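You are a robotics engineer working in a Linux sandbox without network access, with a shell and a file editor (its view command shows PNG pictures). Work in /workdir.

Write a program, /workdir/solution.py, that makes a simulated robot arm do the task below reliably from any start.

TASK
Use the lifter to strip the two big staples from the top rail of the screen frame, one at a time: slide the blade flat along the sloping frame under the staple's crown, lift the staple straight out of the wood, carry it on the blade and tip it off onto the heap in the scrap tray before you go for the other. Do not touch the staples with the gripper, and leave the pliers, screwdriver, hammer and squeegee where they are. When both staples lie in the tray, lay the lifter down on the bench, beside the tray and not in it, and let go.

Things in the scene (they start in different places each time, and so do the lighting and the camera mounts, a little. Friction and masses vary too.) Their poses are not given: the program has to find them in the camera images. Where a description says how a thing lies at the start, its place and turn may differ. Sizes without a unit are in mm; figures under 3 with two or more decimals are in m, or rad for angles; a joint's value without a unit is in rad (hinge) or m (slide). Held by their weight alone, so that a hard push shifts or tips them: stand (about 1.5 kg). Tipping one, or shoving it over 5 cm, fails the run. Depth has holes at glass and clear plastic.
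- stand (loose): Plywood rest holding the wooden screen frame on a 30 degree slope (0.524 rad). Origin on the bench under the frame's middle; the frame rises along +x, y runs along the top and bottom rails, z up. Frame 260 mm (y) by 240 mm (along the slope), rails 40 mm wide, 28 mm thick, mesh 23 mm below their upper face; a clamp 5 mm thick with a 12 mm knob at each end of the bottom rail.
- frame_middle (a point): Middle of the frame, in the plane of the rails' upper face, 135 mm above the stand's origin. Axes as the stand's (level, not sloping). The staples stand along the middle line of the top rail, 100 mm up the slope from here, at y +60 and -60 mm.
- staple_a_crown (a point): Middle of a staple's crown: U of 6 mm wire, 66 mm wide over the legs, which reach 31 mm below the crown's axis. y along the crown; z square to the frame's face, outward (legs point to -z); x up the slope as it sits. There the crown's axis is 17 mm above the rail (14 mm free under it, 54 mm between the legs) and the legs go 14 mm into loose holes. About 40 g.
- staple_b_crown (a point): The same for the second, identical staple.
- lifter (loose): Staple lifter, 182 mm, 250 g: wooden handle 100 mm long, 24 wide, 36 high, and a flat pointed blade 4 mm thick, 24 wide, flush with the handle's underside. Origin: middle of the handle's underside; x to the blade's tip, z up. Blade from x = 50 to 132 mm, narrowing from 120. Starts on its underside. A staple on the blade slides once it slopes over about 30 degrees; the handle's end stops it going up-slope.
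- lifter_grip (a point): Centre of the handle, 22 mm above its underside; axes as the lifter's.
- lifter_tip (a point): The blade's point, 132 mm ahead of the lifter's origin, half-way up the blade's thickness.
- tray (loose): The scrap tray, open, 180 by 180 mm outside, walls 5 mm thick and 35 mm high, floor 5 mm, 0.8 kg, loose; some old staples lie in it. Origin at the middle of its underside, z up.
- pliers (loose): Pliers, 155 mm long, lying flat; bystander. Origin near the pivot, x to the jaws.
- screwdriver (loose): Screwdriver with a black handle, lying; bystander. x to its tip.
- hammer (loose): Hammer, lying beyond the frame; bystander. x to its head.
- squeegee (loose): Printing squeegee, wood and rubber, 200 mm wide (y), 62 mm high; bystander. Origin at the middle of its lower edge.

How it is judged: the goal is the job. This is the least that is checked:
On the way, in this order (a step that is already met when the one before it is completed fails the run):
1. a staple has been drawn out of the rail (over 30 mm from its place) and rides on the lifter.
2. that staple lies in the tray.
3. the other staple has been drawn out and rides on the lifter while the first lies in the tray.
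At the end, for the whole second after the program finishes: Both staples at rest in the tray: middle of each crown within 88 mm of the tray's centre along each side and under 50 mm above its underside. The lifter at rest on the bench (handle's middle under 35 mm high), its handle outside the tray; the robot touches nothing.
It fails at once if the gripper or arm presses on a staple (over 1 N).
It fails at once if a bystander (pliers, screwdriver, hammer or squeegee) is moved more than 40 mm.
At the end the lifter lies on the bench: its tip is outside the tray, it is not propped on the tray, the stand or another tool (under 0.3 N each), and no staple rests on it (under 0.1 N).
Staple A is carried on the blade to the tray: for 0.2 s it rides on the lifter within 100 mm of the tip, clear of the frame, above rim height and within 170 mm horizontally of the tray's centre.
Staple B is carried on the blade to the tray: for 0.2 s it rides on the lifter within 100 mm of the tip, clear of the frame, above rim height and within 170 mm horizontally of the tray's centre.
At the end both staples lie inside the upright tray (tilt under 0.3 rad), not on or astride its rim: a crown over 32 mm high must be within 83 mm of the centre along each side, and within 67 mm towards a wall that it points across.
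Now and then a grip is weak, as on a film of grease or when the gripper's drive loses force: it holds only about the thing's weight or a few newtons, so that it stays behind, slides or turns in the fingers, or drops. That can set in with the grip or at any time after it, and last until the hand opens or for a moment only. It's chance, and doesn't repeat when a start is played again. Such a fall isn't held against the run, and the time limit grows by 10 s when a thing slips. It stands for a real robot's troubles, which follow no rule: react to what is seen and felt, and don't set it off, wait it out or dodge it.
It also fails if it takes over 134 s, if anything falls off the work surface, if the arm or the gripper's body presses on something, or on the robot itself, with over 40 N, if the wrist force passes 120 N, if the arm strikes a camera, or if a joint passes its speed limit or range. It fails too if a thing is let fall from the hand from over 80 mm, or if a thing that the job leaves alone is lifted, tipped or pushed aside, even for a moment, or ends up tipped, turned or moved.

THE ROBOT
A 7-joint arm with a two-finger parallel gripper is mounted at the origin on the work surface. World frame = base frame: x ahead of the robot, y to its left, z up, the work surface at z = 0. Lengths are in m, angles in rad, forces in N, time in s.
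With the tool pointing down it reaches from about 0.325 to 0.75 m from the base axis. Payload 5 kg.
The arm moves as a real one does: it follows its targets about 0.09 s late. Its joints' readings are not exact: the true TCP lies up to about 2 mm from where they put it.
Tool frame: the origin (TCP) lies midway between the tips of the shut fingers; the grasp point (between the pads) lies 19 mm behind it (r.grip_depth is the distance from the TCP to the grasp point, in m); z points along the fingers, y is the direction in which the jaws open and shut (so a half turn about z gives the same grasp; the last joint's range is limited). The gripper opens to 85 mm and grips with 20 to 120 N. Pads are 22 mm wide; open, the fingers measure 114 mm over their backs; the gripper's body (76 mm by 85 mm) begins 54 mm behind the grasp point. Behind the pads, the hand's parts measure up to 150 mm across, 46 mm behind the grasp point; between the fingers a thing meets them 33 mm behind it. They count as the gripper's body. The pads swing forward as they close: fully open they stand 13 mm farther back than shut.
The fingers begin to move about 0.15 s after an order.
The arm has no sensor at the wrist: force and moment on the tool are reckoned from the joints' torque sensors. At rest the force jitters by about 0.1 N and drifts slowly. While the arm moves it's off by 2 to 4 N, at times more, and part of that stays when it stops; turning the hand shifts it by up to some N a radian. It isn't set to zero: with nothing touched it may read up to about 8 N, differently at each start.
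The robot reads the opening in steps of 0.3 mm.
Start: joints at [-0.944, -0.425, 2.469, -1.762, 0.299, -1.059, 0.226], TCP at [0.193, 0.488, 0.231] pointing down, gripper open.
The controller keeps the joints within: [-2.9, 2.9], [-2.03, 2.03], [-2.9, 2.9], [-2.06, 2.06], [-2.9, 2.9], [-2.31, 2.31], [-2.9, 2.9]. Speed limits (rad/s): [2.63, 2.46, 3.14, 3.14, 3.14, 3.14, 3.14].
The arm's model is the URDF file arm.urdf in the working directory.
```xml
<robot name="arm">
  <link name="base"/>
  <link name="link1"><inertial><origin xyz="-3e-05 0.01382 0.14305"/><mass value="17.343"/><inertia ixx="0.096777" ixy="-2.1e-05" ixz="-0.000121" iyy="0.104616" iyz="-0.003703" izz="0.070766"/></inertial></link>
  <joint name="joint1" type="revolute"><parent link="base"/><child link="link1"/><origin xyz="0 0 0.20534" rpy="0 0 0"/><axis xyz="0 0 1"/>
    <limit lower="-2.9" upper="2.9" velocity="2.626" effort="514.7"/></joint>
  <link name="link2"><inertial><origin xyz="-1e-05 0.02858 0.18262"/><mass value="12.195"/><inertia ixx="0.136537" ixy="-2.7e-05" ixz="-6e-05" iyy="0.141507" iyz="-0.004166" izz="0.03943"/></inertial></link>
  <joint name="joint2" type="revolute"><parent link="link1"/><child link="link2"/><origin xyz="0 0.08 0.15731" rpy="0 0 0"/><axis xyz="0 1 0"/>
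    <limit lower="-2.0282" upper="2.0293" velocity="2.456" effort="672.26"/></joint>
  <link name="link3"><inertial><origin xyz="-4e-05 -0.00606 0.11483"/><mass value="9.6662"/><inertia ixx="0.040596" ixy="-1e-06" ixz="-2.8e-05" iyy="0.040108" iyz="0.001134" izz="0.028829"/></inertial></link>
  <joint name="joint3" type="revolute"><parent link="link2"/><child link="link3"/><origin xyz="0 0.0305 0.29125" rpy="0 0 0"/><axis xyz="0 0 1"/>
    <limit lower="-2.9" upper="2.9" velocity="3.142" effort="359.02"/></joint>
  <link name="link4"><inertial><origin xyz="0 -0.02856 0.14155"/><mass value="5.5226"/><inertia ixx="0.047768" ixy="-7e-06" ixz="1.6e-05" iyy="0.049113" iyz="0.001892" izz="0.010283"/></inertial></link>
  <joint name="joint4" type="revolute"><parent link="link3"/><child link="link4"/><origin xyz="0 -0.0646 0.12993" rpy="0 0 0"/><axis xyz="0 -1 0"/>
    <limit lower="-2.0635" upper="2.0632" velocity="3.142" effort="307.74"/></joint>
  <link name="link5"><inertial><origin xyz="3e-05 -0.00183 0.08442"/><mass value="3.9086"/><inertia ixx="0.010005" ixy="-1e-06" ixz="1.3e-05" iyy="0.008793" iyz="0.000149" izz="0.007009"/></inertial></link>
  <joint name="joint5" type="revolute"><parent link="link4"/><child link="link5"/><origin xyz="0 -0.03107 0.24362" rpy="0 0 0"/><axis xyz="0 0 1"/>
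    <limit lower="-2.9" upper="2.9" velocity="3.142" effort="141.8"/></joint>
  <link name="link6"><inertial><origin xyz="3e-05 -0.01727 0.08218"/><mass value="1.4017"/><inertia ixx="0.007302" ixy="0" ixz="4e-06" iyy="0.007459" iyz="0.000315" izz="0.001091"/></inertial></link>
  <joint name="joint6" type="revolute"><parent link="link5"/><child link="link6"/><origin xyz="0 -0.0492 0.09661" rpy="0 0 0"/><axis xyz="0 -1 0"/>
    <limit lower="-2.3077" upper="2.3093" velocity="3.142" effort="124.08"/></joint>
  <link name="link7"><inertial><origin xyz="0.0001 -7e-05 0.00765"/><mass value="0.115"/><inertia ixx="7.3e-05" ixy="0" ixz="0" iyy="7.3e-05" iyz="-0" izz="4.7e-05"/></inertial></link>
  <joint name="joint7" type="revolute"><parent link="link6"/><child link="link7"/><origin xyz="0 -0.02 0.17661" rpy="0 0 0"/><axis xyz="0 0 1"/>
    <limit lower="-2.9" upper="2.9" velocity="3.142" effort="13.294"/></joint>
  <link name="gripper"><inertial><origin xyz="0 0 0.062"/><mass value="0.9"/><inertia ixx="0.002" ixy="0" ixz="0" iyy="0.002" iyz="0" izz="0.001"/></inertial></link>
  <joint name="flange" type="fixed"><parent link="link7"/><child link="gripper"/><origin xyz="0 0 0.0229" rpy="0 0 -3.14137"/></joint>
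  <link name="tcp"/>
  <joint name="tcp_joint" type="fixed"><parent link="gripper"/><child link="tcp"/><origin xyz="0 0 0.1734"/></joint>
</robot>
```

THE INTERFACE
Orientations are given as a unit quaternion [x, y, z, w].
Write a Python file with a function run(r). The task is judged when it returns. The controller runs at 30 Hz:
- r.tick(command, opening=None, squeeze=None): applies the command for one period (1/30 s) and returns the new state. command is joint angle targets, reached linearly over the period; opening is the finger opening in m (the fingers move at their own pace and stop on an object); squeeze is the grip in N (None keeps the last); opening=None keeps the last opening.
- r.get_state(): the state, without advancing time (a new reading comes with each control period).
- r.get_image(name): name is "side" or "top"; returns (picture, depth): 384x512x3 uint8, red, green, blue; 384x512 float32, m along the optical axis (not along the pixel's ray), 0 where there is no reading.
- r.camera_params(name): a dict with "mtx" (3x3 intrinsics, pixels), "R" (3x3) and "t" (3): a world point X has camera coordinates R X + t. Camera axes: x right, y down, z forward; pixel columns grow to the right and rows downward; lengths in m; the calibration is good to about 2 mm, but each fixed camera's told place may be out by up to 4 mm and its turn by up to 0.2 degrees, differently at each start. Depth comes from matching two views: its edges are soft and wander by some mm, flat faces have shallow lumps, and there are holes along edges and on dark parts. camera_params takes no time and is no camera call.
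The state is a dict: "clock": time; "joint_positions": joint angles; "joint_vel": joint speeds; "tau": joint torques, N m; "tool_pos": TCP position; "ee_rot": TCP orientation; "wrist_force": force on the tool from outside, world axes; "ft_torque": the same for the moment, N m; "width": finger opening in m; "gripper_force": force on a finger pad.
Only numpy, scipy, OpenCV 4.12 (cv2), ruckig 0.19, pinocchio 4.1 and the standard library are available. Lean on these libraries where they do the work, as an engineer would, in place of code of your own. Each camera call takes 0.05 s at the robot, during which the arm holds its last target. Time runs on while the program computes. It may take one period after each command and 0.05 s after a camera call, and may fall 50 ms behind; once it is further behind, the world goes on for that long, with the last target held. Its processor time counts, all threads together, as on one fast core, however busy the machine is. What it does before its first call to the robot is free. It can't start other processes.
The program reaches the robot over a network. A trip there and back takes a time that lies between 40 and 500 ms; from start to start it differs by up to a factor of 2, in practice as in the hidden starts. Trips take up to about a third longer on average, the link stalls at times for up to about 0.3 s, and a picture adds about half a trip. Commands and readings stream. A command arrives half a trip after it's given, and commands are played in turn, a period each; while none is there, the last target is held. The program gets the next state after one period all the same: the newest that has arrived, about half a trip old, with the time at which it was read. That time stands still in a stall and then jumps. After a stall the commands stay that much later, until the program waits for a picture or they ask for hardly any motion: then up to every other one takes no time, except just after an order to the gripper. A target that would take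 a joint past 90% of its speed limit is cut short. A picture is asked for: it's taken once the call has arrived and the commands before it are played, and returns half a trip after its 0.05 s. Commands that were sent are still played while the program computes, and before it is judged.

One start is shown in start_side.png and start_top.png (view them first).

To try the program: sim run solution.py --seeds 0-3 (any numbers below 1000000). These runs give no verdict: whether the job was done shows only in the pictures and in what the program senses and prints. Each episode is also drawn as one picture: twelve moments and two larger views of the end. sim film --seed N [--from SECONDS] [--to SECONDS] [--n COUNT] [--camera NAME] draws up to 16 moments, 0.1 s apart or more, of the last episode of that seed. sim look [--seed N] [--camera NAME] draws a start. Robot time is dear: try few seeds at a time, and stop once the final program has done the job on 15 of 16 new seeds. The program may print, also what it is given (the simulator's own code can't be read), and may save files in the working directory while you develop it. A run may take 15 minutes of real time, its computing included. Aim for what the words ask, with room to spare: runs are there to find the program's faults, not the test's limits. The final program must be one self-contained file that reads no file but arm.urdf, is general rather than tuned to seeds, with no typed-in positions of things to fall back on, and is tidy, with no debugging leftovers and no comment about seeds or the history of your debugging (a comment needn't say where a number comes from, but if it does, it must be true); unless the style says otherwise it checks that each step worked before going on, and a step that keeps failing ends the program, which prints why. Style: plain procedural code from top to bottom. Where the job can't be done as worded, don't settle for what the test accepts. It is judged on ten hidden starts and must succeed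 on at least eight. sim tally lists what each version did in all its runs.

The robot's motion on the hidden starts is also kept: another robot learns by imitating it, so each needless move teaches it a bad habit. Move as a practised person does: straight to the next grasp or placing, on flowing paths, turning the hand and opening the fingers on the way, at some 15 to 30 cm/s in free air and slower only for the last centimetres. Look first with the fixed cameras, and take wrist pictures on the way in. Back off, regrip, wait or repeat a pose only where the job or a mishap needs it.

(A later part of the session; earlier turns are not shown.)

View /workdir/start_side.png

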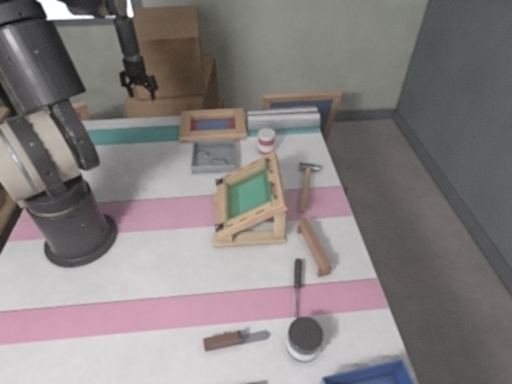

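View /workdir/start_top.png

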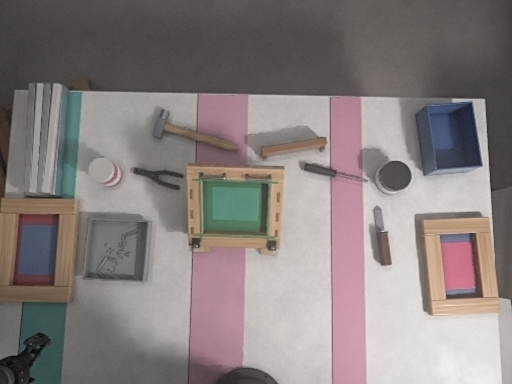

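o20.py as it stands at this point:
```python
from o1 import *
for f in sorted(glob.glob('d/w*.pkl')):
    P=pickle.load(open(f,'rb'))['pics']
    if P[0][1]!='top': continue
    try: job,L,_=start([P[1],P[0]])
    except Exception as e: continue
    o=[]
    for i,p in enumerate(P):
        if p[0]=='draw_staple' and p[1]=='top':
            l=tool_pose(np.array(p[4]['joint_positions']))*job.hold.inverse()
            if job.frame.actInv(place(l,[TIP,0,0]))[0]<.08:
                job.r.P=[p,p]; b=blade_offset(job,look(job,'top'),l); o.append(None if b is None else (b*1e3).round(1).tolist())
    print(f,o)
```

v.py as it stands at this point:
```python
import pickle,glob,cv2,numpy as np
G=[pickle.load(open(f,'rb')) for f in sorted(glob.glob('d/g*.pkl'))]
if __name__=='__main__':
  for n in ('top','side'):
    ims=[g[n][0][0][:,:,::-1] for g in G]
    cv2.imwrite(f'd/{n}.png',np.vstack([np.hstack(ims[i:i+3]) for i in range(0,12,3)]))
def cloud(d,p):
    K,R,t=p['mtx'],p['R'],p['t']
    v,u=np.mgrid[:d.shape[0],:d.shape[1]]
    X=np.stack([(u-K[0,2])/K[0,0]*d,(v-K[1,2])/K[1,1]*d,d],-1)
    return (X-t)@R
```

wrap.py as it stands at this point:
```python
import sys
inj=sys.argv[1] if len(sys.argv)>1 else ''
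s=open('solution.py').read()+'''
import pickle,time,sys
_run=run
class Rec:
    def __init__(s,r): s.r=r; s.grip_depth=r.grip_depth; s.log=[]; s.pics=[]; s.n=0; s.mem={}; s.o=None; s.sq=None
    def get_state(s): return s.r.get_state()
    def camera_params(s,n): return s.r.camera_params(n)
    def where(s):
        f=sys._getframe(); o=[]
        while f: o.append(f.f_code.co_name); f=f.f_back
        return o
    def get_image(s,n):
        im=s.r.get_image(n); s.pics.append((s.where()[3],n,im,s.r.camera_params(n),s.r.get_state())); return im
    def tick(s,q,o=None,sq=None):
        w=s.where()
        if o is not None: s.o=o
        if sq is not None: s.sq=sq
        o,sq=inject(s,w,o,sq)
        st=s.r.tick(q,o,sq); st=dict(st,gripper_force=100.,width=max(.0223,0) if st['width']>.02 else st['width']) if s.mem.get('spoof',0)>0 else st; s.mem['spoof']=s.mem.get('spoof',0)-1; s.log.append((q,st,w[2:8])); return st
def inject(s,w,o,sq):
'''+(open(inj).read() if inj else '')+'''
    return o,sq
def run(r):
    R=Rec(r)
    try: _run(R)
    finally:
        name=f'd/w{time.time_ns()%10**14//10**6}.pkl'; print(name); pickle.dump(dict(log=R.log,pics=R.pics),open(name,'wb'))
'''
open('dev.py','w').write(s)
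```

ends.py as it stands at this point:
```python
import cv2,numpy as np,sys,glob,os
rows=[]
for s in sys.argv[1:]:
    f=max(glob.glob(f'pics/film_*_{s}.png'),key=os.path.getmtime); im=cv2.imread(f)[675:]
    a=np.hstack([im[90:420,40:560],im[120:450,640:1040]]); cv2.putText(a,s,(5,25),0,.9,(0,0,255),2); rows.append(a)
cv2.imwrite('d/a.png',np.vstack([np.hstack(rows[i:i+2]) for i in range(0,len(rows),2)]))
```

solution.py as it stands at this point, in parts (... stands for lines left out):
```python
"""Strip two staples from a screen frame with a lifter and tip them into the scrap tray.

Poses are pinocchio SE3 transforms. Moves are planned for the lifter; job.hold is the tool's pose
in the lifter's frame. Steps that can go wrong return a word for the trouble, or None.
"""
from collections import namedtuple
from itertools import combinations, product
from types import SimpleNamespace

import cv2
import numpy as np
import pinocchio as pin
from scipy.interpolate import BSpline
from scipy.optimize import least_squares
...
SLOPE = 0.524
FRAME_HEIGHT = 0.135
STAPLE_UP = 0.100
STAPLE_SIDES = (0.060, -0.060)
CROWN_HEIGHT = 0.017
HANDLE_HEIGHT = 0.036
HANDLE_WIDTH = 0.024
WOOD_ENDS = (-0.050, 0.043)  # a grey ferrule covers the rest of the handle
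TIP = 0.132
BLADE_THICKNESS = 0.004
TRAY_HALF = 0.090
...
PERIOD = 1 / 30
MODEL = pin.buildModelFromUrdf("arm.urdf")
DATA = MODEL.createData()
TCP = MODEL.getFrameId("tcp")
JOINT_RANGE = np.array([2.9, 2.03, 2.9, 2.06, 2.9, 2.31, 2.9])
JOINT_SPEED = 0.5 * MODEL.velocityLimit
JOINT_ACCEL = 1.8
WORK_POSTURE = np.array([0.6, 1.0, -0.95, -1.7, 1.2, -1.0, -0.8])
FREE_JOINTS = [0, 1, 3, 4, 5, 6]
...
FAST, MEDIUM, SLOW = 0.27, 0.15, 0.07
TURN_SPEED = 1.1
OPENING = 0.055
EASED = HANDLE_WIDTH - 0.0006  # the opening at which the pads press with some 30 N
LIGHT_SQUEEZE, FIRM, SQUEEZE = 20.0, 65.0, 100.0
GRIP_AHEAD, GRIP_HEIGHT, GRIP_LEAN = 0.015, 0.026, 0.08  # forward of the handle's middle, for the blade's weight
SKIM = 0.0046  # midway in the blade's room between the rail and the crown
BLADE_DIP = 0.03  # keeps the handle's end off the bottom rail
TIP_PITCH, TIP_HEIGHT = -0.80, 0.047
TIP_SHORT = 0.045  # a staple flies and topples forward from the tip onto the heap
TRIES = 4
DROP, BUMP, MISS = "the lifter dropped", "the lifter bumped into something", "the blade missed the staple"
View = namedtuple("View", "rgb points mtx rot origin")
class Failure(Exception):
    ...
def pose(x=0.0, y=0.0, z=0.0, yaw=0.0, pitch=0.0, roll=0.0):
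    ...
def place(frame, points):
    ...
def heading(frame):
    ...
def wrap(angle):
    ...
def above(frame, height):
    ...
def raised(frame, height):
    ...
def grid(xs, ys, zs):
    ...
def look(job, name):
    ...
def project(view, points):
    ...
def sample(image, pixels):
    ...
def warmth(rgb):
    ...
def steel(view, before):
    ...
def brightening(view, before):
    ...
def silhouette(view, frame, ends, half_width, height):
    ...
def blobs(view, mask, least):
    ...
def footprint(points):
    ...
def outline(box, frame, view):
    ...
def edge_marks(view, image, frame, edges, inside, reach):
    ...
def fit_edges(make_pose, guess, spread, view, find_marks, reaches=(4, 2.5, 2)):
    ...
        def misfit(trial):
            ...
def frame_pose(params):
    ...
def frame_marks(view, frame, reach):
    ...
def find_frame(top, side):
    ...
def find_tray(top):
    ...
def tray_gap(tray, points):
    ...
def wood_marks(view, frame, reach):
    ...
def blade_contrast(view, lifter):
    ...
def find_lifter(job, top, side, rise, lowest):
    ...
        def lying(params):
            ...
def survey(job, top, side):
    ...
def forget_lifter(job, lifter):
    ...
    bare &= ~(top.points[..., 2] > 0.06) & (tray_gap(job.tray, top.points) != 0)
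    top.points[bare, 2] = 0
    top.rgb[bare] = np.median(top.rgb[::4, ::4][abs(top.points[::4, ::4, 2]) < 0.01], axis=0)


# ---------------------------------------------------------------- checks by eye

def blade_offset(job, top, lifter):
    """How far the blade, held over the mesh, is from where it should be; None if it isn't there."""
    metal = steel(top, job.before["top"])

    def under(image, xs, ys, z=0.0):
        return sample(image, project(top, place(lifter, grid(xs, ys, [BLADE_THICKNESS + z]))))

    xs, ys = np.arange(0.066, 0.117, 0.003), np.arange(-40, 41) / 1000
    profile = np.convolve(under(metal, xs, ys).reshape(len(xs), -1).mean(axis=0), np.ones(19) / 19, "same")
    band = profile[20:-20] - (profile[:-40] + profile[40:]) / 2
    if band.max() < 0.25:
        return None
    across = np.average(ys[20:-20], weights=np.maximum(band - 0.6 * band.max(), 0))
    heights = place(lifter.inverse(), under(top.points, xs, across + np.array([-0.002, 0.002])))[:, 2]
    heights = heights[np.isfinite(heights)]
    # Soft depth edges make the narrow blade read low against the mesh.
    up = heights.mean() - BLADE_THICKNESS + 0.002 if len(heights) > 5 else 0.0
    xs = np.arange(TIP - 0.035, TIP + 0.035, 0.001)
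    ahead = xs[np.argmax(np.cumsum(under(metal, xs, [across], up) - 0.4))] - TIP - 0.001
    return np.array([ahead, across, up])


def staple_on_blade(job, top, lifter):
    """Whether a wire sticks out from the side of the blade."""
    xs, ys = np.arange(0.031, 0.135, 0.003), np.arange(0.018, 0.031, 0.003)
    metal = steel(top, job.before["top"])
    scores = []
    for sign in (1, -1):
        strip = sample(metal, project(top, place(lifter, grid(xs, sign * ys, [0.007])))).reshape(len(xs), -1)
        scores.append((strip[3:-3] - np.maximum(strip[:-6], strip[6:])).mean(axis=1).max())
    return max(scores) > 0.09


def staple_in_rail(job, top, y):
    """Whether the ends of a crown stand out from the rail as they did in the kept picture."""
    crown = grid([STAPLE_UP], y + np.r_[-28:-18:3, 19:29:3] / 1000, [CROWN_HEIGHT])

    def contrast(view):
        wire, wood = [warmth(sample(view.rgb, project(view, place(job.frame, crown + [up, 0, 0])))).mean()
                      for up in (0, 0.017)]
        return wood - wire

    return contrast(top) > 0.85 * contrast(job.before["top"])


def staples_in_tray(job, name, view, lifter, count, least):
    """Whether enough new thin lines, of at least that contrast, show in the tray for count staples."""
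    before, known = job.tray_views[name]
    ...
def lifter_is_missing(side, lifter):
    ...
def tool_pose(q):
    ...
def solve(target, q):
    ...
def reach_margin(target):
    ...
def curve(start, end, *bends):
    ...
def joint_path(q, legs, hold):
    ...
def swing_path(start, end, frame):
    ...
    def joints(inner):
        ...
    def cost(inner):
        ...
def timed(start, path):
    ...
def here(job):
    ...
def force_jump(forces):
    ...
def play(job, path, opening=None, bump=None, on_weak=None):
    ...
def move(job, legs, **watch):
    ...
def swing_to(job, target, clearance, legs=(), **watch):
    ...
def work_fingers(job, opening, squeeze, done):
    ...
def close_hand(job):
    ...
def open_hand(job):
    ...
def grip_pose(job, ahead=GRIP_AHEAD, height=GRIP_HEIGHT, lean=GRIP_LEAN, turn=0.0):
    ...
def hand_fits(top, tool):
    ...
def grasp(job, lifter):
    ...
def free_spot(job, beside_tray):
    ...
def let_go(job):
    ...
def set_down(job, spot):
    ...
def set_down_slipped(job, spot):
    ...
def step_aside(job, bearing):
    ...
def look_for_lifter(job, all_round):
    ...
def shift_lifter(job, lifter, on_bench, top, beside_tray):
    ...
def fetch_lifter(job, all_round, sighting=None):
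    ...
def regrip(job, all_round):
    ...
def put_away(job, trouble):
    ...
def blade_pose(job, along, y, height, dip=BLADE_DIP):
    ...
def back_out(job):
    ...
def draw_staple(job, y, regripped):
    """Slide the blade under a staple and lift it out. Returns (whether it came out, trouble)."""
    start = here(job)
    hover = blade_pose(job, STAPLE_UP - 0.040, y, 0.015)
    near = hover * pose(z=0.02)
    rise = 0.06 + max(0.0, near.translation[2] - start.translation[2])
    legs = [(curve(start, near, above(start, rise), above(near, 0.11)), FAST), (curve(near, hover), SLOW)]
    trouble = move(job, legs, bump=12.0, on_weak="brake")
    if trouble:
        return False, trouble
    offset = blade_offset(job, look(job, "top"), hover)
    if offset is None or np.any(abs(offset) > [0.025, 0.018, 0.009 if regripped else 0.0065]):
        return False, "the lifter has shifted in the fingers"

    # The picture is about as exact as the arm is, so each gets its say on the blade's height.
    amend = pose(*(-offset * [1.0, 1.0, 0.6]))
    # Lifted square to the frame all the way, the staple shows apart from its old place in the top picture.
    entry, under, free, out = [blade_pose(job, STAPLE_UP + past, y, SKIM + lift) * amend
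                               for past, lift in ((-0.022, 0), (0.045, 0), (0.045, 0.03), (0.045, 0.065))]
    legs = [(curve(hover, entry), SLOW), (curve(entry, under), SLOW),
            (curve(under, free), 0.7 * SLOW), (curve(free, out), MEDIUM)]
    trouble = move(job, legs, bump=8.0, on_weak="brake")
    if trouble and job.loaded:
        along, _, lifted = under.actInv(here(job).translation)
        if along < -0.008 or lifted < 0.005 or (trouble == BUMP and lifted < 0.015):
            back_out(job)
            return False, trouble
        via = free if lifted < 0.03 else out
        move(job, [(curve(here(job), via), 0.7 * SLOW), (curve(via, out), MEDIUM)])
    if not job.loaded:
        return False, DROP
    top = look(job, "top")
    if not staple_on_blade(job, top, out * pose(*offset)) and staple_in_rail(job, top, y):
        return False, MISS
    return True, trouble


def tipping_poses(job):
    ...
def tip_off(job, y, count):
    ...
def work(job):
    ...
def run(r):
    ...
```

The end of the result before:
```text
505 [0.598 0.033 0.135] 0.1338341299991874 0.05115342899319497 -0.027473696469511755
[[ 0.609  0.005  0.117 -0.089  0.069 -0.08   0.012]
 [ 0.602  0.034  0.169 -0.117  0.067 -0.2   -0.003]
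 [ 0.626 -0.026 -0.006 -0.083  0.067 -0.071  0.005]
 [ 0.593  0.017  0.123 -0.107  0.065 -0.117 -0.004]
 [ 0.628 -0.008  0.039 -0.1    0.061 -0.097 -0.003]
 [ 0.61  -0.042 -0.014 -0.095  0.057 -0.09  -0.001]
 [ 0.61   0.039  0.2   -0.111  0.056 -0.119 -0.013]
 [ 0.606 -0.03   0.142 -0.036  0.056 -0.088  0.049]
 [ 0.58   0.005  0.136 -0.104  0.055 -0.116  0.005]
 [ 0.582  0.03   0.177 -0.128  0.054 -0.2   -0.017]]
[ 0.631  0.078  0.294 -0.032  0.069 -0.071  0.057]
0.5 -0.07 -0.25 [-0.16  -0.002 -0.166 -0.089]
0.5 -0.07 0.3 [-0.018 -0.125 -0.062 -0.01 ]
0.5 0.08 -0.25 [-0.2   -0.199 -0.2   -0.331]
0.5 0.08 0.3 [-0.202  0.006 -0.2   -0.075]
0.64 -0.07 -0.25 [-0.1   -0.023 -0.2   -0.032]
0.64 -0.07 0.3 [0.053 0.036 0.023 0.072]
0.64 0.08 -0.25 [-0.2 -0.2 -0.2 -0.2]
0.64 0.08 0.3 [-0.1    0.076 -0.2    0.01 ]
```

```bash
cd /workdir && cp solution.py v33.py && python3 - <<'E'
s=open('solution.py').read()
old=s[s.index("def blade_offset("):s.index("def staple_on_blade(")]
new='''def blade_offset(job, top, lifter):
    """How far the blade, held over the mesh, is from where it should be; None if it isn't there.

    The wrist may hide the blade's root, so only what shows well clear of the arm counts.
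    """
    metal = steel(top, job.before["top"])
    arm = top.points[..., 2] > place(lifter, [TIP, 0, 0])[2] + 0.05
    clear = 1 - cv2.dilate(np.float32(arm), np.ones((11, 11), np.uint8))

    def under(image, xs, ys, z=0.0):
        return sample(image, project(top, place(lifter, grid(xs, ys, [BLADE_THICKNESS + z]))))

    xs, ys = np.arange(0.066, 0.117, 0.003), np.arange(-40, 41) / 1000
    seen_metal, seen = [under(image, xs, ys).reshape(len(xs), -1).sum(axis=0) for image in (metal * clear, clear)]
    if seen[35:-35].min() < 2:
        return np.zeros(3)
    profile = np.convolve(seen_metal / np.maximum(seen, 1), np.ones(19) / 19, "same")
    band = profile[20:-20] - (profile[:-40] + profile[40:]) / 2
    if band.max() < 0.25:
        return None
    across = np.average(ys[20:-20], weights=np.maximum(band - 0.6 * band.max(), 0))
    ys = across + np.array([-0.002, 0.002])
    heights = place(lifter.inverse(), under(top.points, xs, ys))[:, 2]
    heights = heights[np.isfinite(heights) & (under(clear, xs, ys) > 0.5)]
    # Soft depth edges make the narrow blade read low against the mesh.
    up = np.median(heights) - BLADE_THICKNESS + 0.002 if len(heights) > 12 else 0.0
    xs = np.arange(TIP - 0.035, TIP + 0.035, 0.001)
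    ahead = xs[np.argmax(np.cumsum(under(metal, xs, [across], up) - 0.4))] - TIP - 0.001
    return np.array([ahead, across, up])


'''
s=s.replace(old,new).replace("0.009 if regripped else 0.0065]","0.0095 if regripped else 0.008]")
open('solution.py','w').write(s)
E
python3 o20.py; cat >> o22.py <<'E'
print(np.argsort(-R[:,4])[:6], np.argsort(-R[:,6])[:3])
E
python3 o22.py | tail -1; ls -l --time-style=full-iso d/g*.pkl | sed -n '65,70p'
```

```text
d/w15611390.pkl []
d/w15707941.pkl [[-1.0, 2.9, -0.3], [-2.0, -0.5, -0.6]]
d/w15708923.pkl [[-5.0, -0.7, -3.6], [-4.0, 1.1, -1.5]]
d/w15709621.pkl [[-4.0, -2.5, -1.6], [-3.0, 0.0, -2.7]]
d/w15716123.pkl [[4.0, -2.1, -0.7], [5.0, -3.6, 1.3]]
d/w15792938.pkl []
d/w15813569.pkl [[-4.0, -1.6, -2.9]]
d/w15844199.pkl []
d/w15879540.pkl [[-5.0, -0.5, -6.8], [-1.0, 1.3, 1.5]]
d/w16207008.pkl [[0.0, 2.6, -1.0], [1.0, 0.5, 2.6]]
d/w16281786.pkl [[-3.0, -2.3, -6.3], [-36.0, 0.3, -8.7], [-4.0, -0.8, -4.4], [-3.0, 1.0, 1.3]]
d/w16311001.pkl [[-5.0, -1.0, -3.9], [-4.0, -1.7, -3.1]]
d/w16361572.pkl [[-6.0, 3.6, -2.2], [-1.0, 3.8, -2.5], [1.0, 6.7, -1.7]]
d/w16401995.pkl [[-2.0, -2.9, -3.3], [-2.0, 0.2, -3.6]]
d/w16432864.pkl [[1.0, 0.4, -1.1], [0.0, 1.6, -2.3]]
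d/w16438761.pkl [[0.0, 1.1, -0.4], [-3.0, -0.3, -4.8]]
d/w16447470.pkl [[0.0, -1.6, -1.1], [-1.0, -3.6, -2.1]]
d/w16657269.pkl [[-4.0, -2.8, -5.9], [-2.0, -0.7, -4.5], [-4.0, 0.9, -0.6]]
d/w16690593.pkl [[-4.0, -0.6, -4.4], [-7.0, -1.3, -7.0]]
d/w16773056.pkl [[-4.0, -4.5, -3.2], [-5.0, -3.0, -2.2]]
d/w16813581.pkl [[-2.0, -3.3, -0.4], [-8.0, 0.2, -0.9]]
d/w16847503.pkl [[0.0, -2.4, -0.3], [1.0, -4.6, -0.5]]
d/w16890614.pkl [[0.0, -1.5, 0.1], [-1.0, -3.9, -1.1]]
d/w17032325.pkl [[-5.0, -0.6, -6.1], [-7.0, -1.2, -6.5]]
d/w17071136.pkl [[2.0, 2.5, -3.6], [4.0, -0.3, -1.0]]
d/w17096584.pkl [[-1.0, -4.3, -3.3]]
d/w18374731.pkl [[-6.0, 2.6, -6.7], [-6.0, -2.3, -7.9], [-5.0, 2.9, -3.5]]
[  9 116 110  98  30   3] [107  52  71]
-rw-r--r-- 1 agent agent 2754115 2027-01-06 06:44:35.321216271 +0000 d/g1799217875321010061.pkl
-rw-r--r-- 1 agent agent 2754115 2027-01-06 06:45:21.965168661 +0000 d/g1799217921964966371.pkl
-rw-r--r-- 1 agent agent 2754115 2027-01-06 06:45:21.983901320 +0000 d/g1799217921983693340.pkl
-rw-r--r-- 1 agent agent 2754115 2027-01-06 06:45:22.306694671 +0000 d/g1799217922306461631.pkl
-rw-r--r-- 1 agent agent 2754115 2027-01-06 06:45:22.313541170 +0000 d/g1799217922313348270.pkl
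-rw-r--r-- 1 agent agent 2754115 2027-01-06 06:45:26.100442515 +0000 d/g1799217926100236515.pkl
```

```bash
cd /workdir && cat > o23.py <<'E'
import subprocess,cv2,numpy as np
from v import G
for k in (116,110,107):
    best=[]
    for s in range(400+k-65-3,min(456,400+k-65+4)):
        f=subprocess.run(f'sim look --seed {s} --camera top',shell=True,capture_output=True,text=True).stdout.split()[-1]
        best.append((abs(cv2.imread(f)[...,::-1].astype(float)-G[k]['top'][0][0]).mean().round(1),s))
    print(k,sorted(best)[:2])
E
python3 o23.py
```

```text
116 [(np.float64(1.7), 451), (np.float64(17.1), 448)]
110 [(np.float64(1.7), 445), (np.float64(21.9), 442)]
107 [(np.float64(1.7), 443), (np.float64(27.2), 440)]
```

```bash
cd /workdir && python3 wrap.py && python3 - <<'E'
d=open('dev.py').read()
d=d.replace('    return np.array([ahead, across, up])','    print("offset",np.round([ahead*1e3,across*1e3,up*1e3],1),len(heights),round(heights.std()*1e3,1),round(band.max(),2))\n    return np.array([ahead, across, up])')
d=d.replace("    return max(scores) > 0.09","    print('onblade',np.round(scores,2),'rail',staple_in_rail(job,top,np.sign(job.frame.actInv(lifter.translation)[1])*.06))\n    return max(scores) > 0.09")
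d=d.replace("    return contrast(top) > 0.85","    print('railratio',round(contrast(top)/contrast(job.before['top']),2))\n    return contrast(top) > 0.85")
open('dev.py','w').write(d)
E
sim run dev.py --seeds 443,445,451,505 | grep -v drawn; sim tally | tail -2
```

```text
seed 443: ran (32.79 s, 0.17 s of it while the program computed)
  peaks (forces smoothed over 0.04 s; joint_speed as a share of its limit): {'wrist_N': 33.95, 'joint_speed': 0.51}
  printed:
    offset [-2.  -2.5 -2.6] 32 2.2 0.73
    railratio 0.3
    onblade [0.36 0.35] rail False
    offset [ 2.  -6.6  1.3] 34 1.7 0.72
    railratio 0.27
    onblade [0.04 0.38] rail False
    Both staples lie in the tray and the lifter lies beside it.
    d/w18565612.pkl
seed 445: ran (32.55 s, 0.19 s of it while the program computed)
  peaks (forces smoothed over 0.04 s; joint_speed as a share of its limit): {'wrist_N': 32.75, 'joint_speed': 0.41}
  printed:
    offset [-4.   1.9  1.6] 26 1.8 0.74
    railratio -0.07
    onblade [0.38 0.4 ] rail False
    offset [-5.   6.2 -1.3] 34 1.4 0.76
    railratio 0.02
    onblade [0.28 0.55] rail False
    Both staples lie in the tray and the lifter lies beside it.
    d/w18565474.pkl
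seed 451: ran (33.02 s, 0.18 s of it while the program computed)
  peaks (forces smoothed over 0.04 s; joint_speed as a share of its limit): {'wrist_N': 37.56, 'joint_speed': 0.42}
  printed:
    offset [-3.  -3.7 -0.1] 18 1.5 0.76
    railratio 0.33
    onblade [0.32 0.45] rail False
    offset [-2.   0.   1.1] 34 2.4 0.71
    railratio 0.58
    onblade [0.24 0.35] rail False
    Both staples lie in the tray and the lifter lies beside it.
    d/w18566405.pkl
seed 505: ran (34.18 s, 0.17 s of it while the program computed)
  peaks (forces smoothed over 0.04 s; joint_speed as a share of its limit): {'wrist_N': 31.16, 'joint_speed': 0.42}
  printed:
    offset [-5.   2.2 -5. ] 18 1.7 0.72
    railratio -0.05
    onblade [0.42 0.61] rail False
    offset [-4.   4.7 -4.8] 34 2.5 0.74
    railratio 0.59
    onblade [0.06 0.36] rail False
    Both staples lie in the tray and the lifter lies beside it.
    d/w18565642.pkl
4 run
version 35, dev.py: 4 runs, on seeds 443,445,451,505; peak wrist force 38 N, highest fall 34 mm, largest shift of a thing to be left alone 1 mm
The program as it stands hasn't run.
```

```bash
cd /workdir && sed -i 's/Steps that can go wrong return a word for the trouble, or None./Steps that can go wrong return what the trouble was, or None./' solution.py && sim run solution.py --seeds 600-607 --film | grep -v drawn; sim tally | tail -1; python3 ends.py 600 601 602 603 604 605 606 607
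```

View /workdir/d/a.png

```text
seed 600: ran (32.8 s, 0.17 s of it while the program computed)
  peaks (forces smoothed over 0.04 s; joint_speed as a share of its limit): {'wrist_N': 32.71, 'joint_speed': 0.45}
  printed:
    Both staples lie in the tray and the lifter lies beside it.
seed 601: ran (30.81 s, 0.17 s of it while the program computed)
  peaks (forces smoothed over 0.04 s; joint_speed as a share of its limit): {'wrist_N': 25.53, 'joint_speed': 0.5}
  printed:
    Both staples lie in the tray and the lifter lies beside it.
seed 602: ran (32.77 s, 0.17 s of it while the program computed)
  peaks (forces smoothed over 0.04 s; joint_speed as a share of its limit): {'wrist_N': 29.39, 'joint_speed': 0.51}
  printed:
    Both staples lie in the tray and the lifter lies beside it.
seed 603: ran (31.57 s, 0.17 s of it while the program computed)
  peaks (forces smoothed over 0.04 s; joint_speed as a share of its limit): {'wrist_N': 28.47, 'joint_speed': 0.52}
  printed:
    Both staples lie in the tray and the lifter lies beside it.
seed 604: ran (30.55 s, 0.17 s of it while the program computed)
  peaks (forces smoothed over 0.04 s; joint_speed as a share of its limit): {'wrist_N': 33.66, 'joint_speed': 0.5}
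  printed:
    Both staples lie in the tray and the lifter lies beside it.
seed 605: ran (31.93 s, 0.17 s of it while the program computed)
  peaks (forces smoothed over 0.04 s; joint_speed as a share of its limit): {'wrist_N': 31.1, 'joint_speed': 0.5}
  printed:
    Both staples lie in the tray and the lifter lies beside it.
seed 606: ran (30.3 s, 0.16 s of it while the program computed)
  peaks (forces smoothed over 0.04 s; joint_speed as a share of its limit): {'wrist_N': 34.28, 'joint_speed': 0.5}
  printed:
    Both staples lie in the tray and the lifter lies beside it.
seed 607: ran (33.08 s, 0.17 s of it while the program computed)
  peaks (forces smoothed over 0.04 s; joint_speed as a share of its limit): {'wrist_N': 32.55, 'joint_speed': 0.41}
  printed:
    Both staples lie in the tray and the lifter lies beside it.
8 run
version 36, solution.py as it stands: 8 runs, on seeds 600-607; peak wrist force 34 N, highest fall 26 mm, largest shift of a thing to be left alone 13 mm
```

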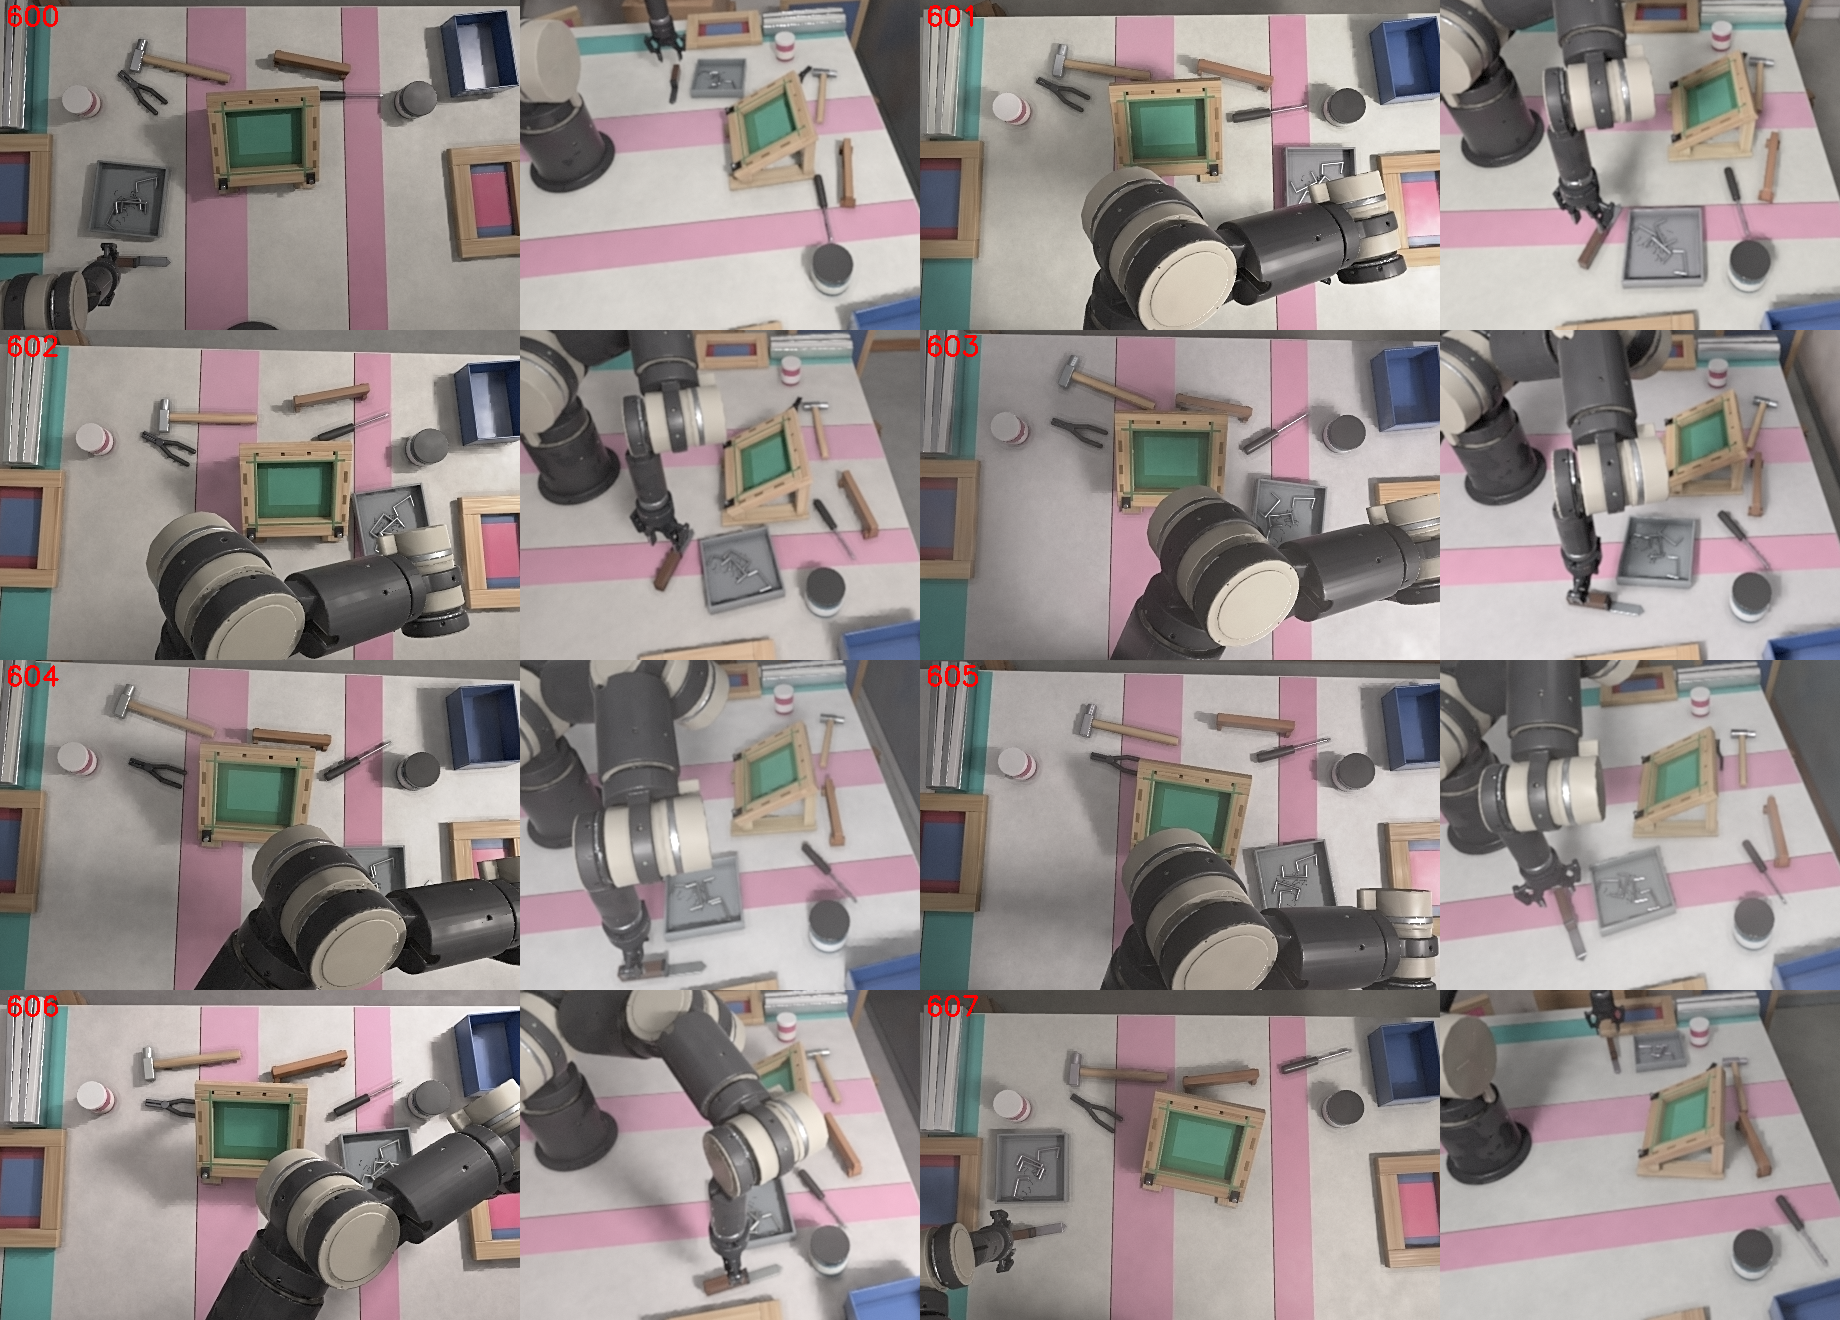

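```bash
cd /workdir && cat > dif.py <<'E'
import cv2,numpy as np,sys,subprocess
rows=[]
for a in sys.argv[1:]:
    s,t=a.split(':'); r=[]
    for cam,box in (('top',np.s_[110:350,90:500]),('side',np.s_[130:430,160:430])):
        f=subprocess.run(f'sim film --seed {s} --from 0.1 --to {t} --n 2 --camera {cam}',shell=True,capture_output=True,text=True).stdout.split()[-1]
        im=cv2.imread(f).astype(float); b,e=im[:,:600],im[:,600:]
        e=e*np.median(b[150:250,150:450]/(e[150:250,150:450]+1))
        d=np.clip(128+3*(e-b),0,255).astype(np.uint8)[box]; r.append(cv2.resize(d,(d.shape[1]*360//d.shape[0],360)))
    x=np.hstack(r); cv2.putText(x,s,(5,25),0,.9,(0,0,255),2); rows.append(x)
cv2.imwrite('d/a.png',np.vstack([np.hstack(rows[i:i+2]) for i in range(0,len(rows),2)]))
E
python3 dif.py 600:32.7 601:30.7 602:32.7 603:31.5 604:30.5 605:31.9 606:30.2 607:33
```

View /workdir/d/a.png

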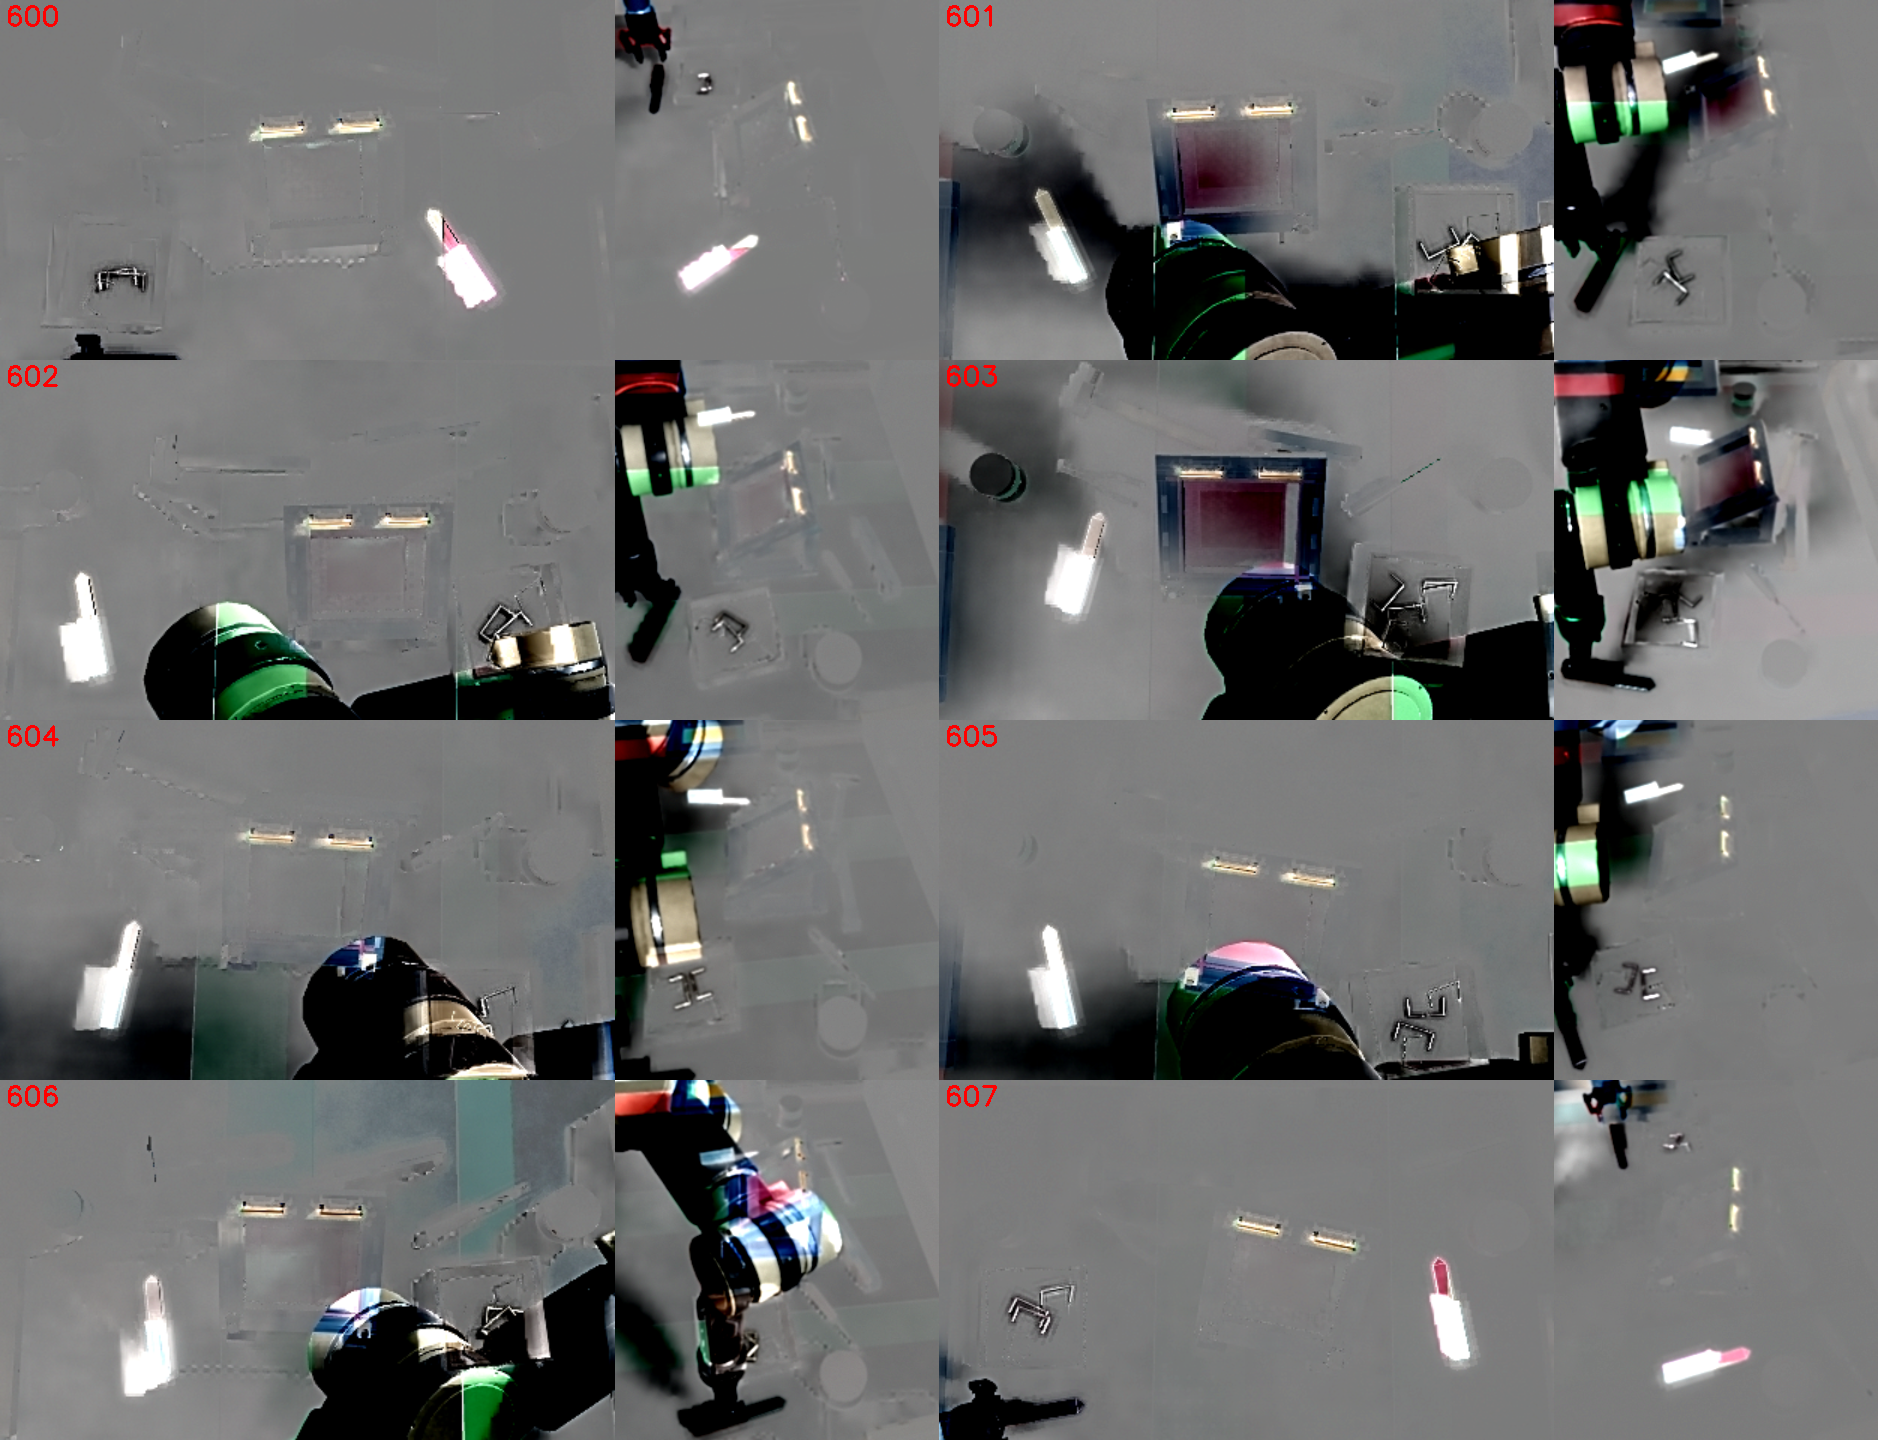

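```bash
cd /workdir && python3 - <<'E'
import cv2,numpy as np,subprocess
T=[]
for t0 in (15.2,15.6,16.0,25.6,26.0,26.4):
    f=subprocess.run(f'sim film --seed 603 --from {t0} --to {t0+.301} --n 4 --camera side',shell=True,capture_output=True,text=True).stdout.split()[-1]
    im=cv2.imread(f)
    for r in (0,450):
        for c in (0,600):
            a=im[r:r+450,c:c+600]; x=cv2.resize(a[280:390,195:315],None,fx=2.6,fy=2.6,interpolation=cv2.INTER_CUBIC); x[:16,:80]=a[:16,:80]; T.append(x)
cv2.imwrite('d/a.png',np.vstack([np.hstack(T[i:i+6]) for i in range(0,24,6)]))
E
```

View /workdir/d/a.png

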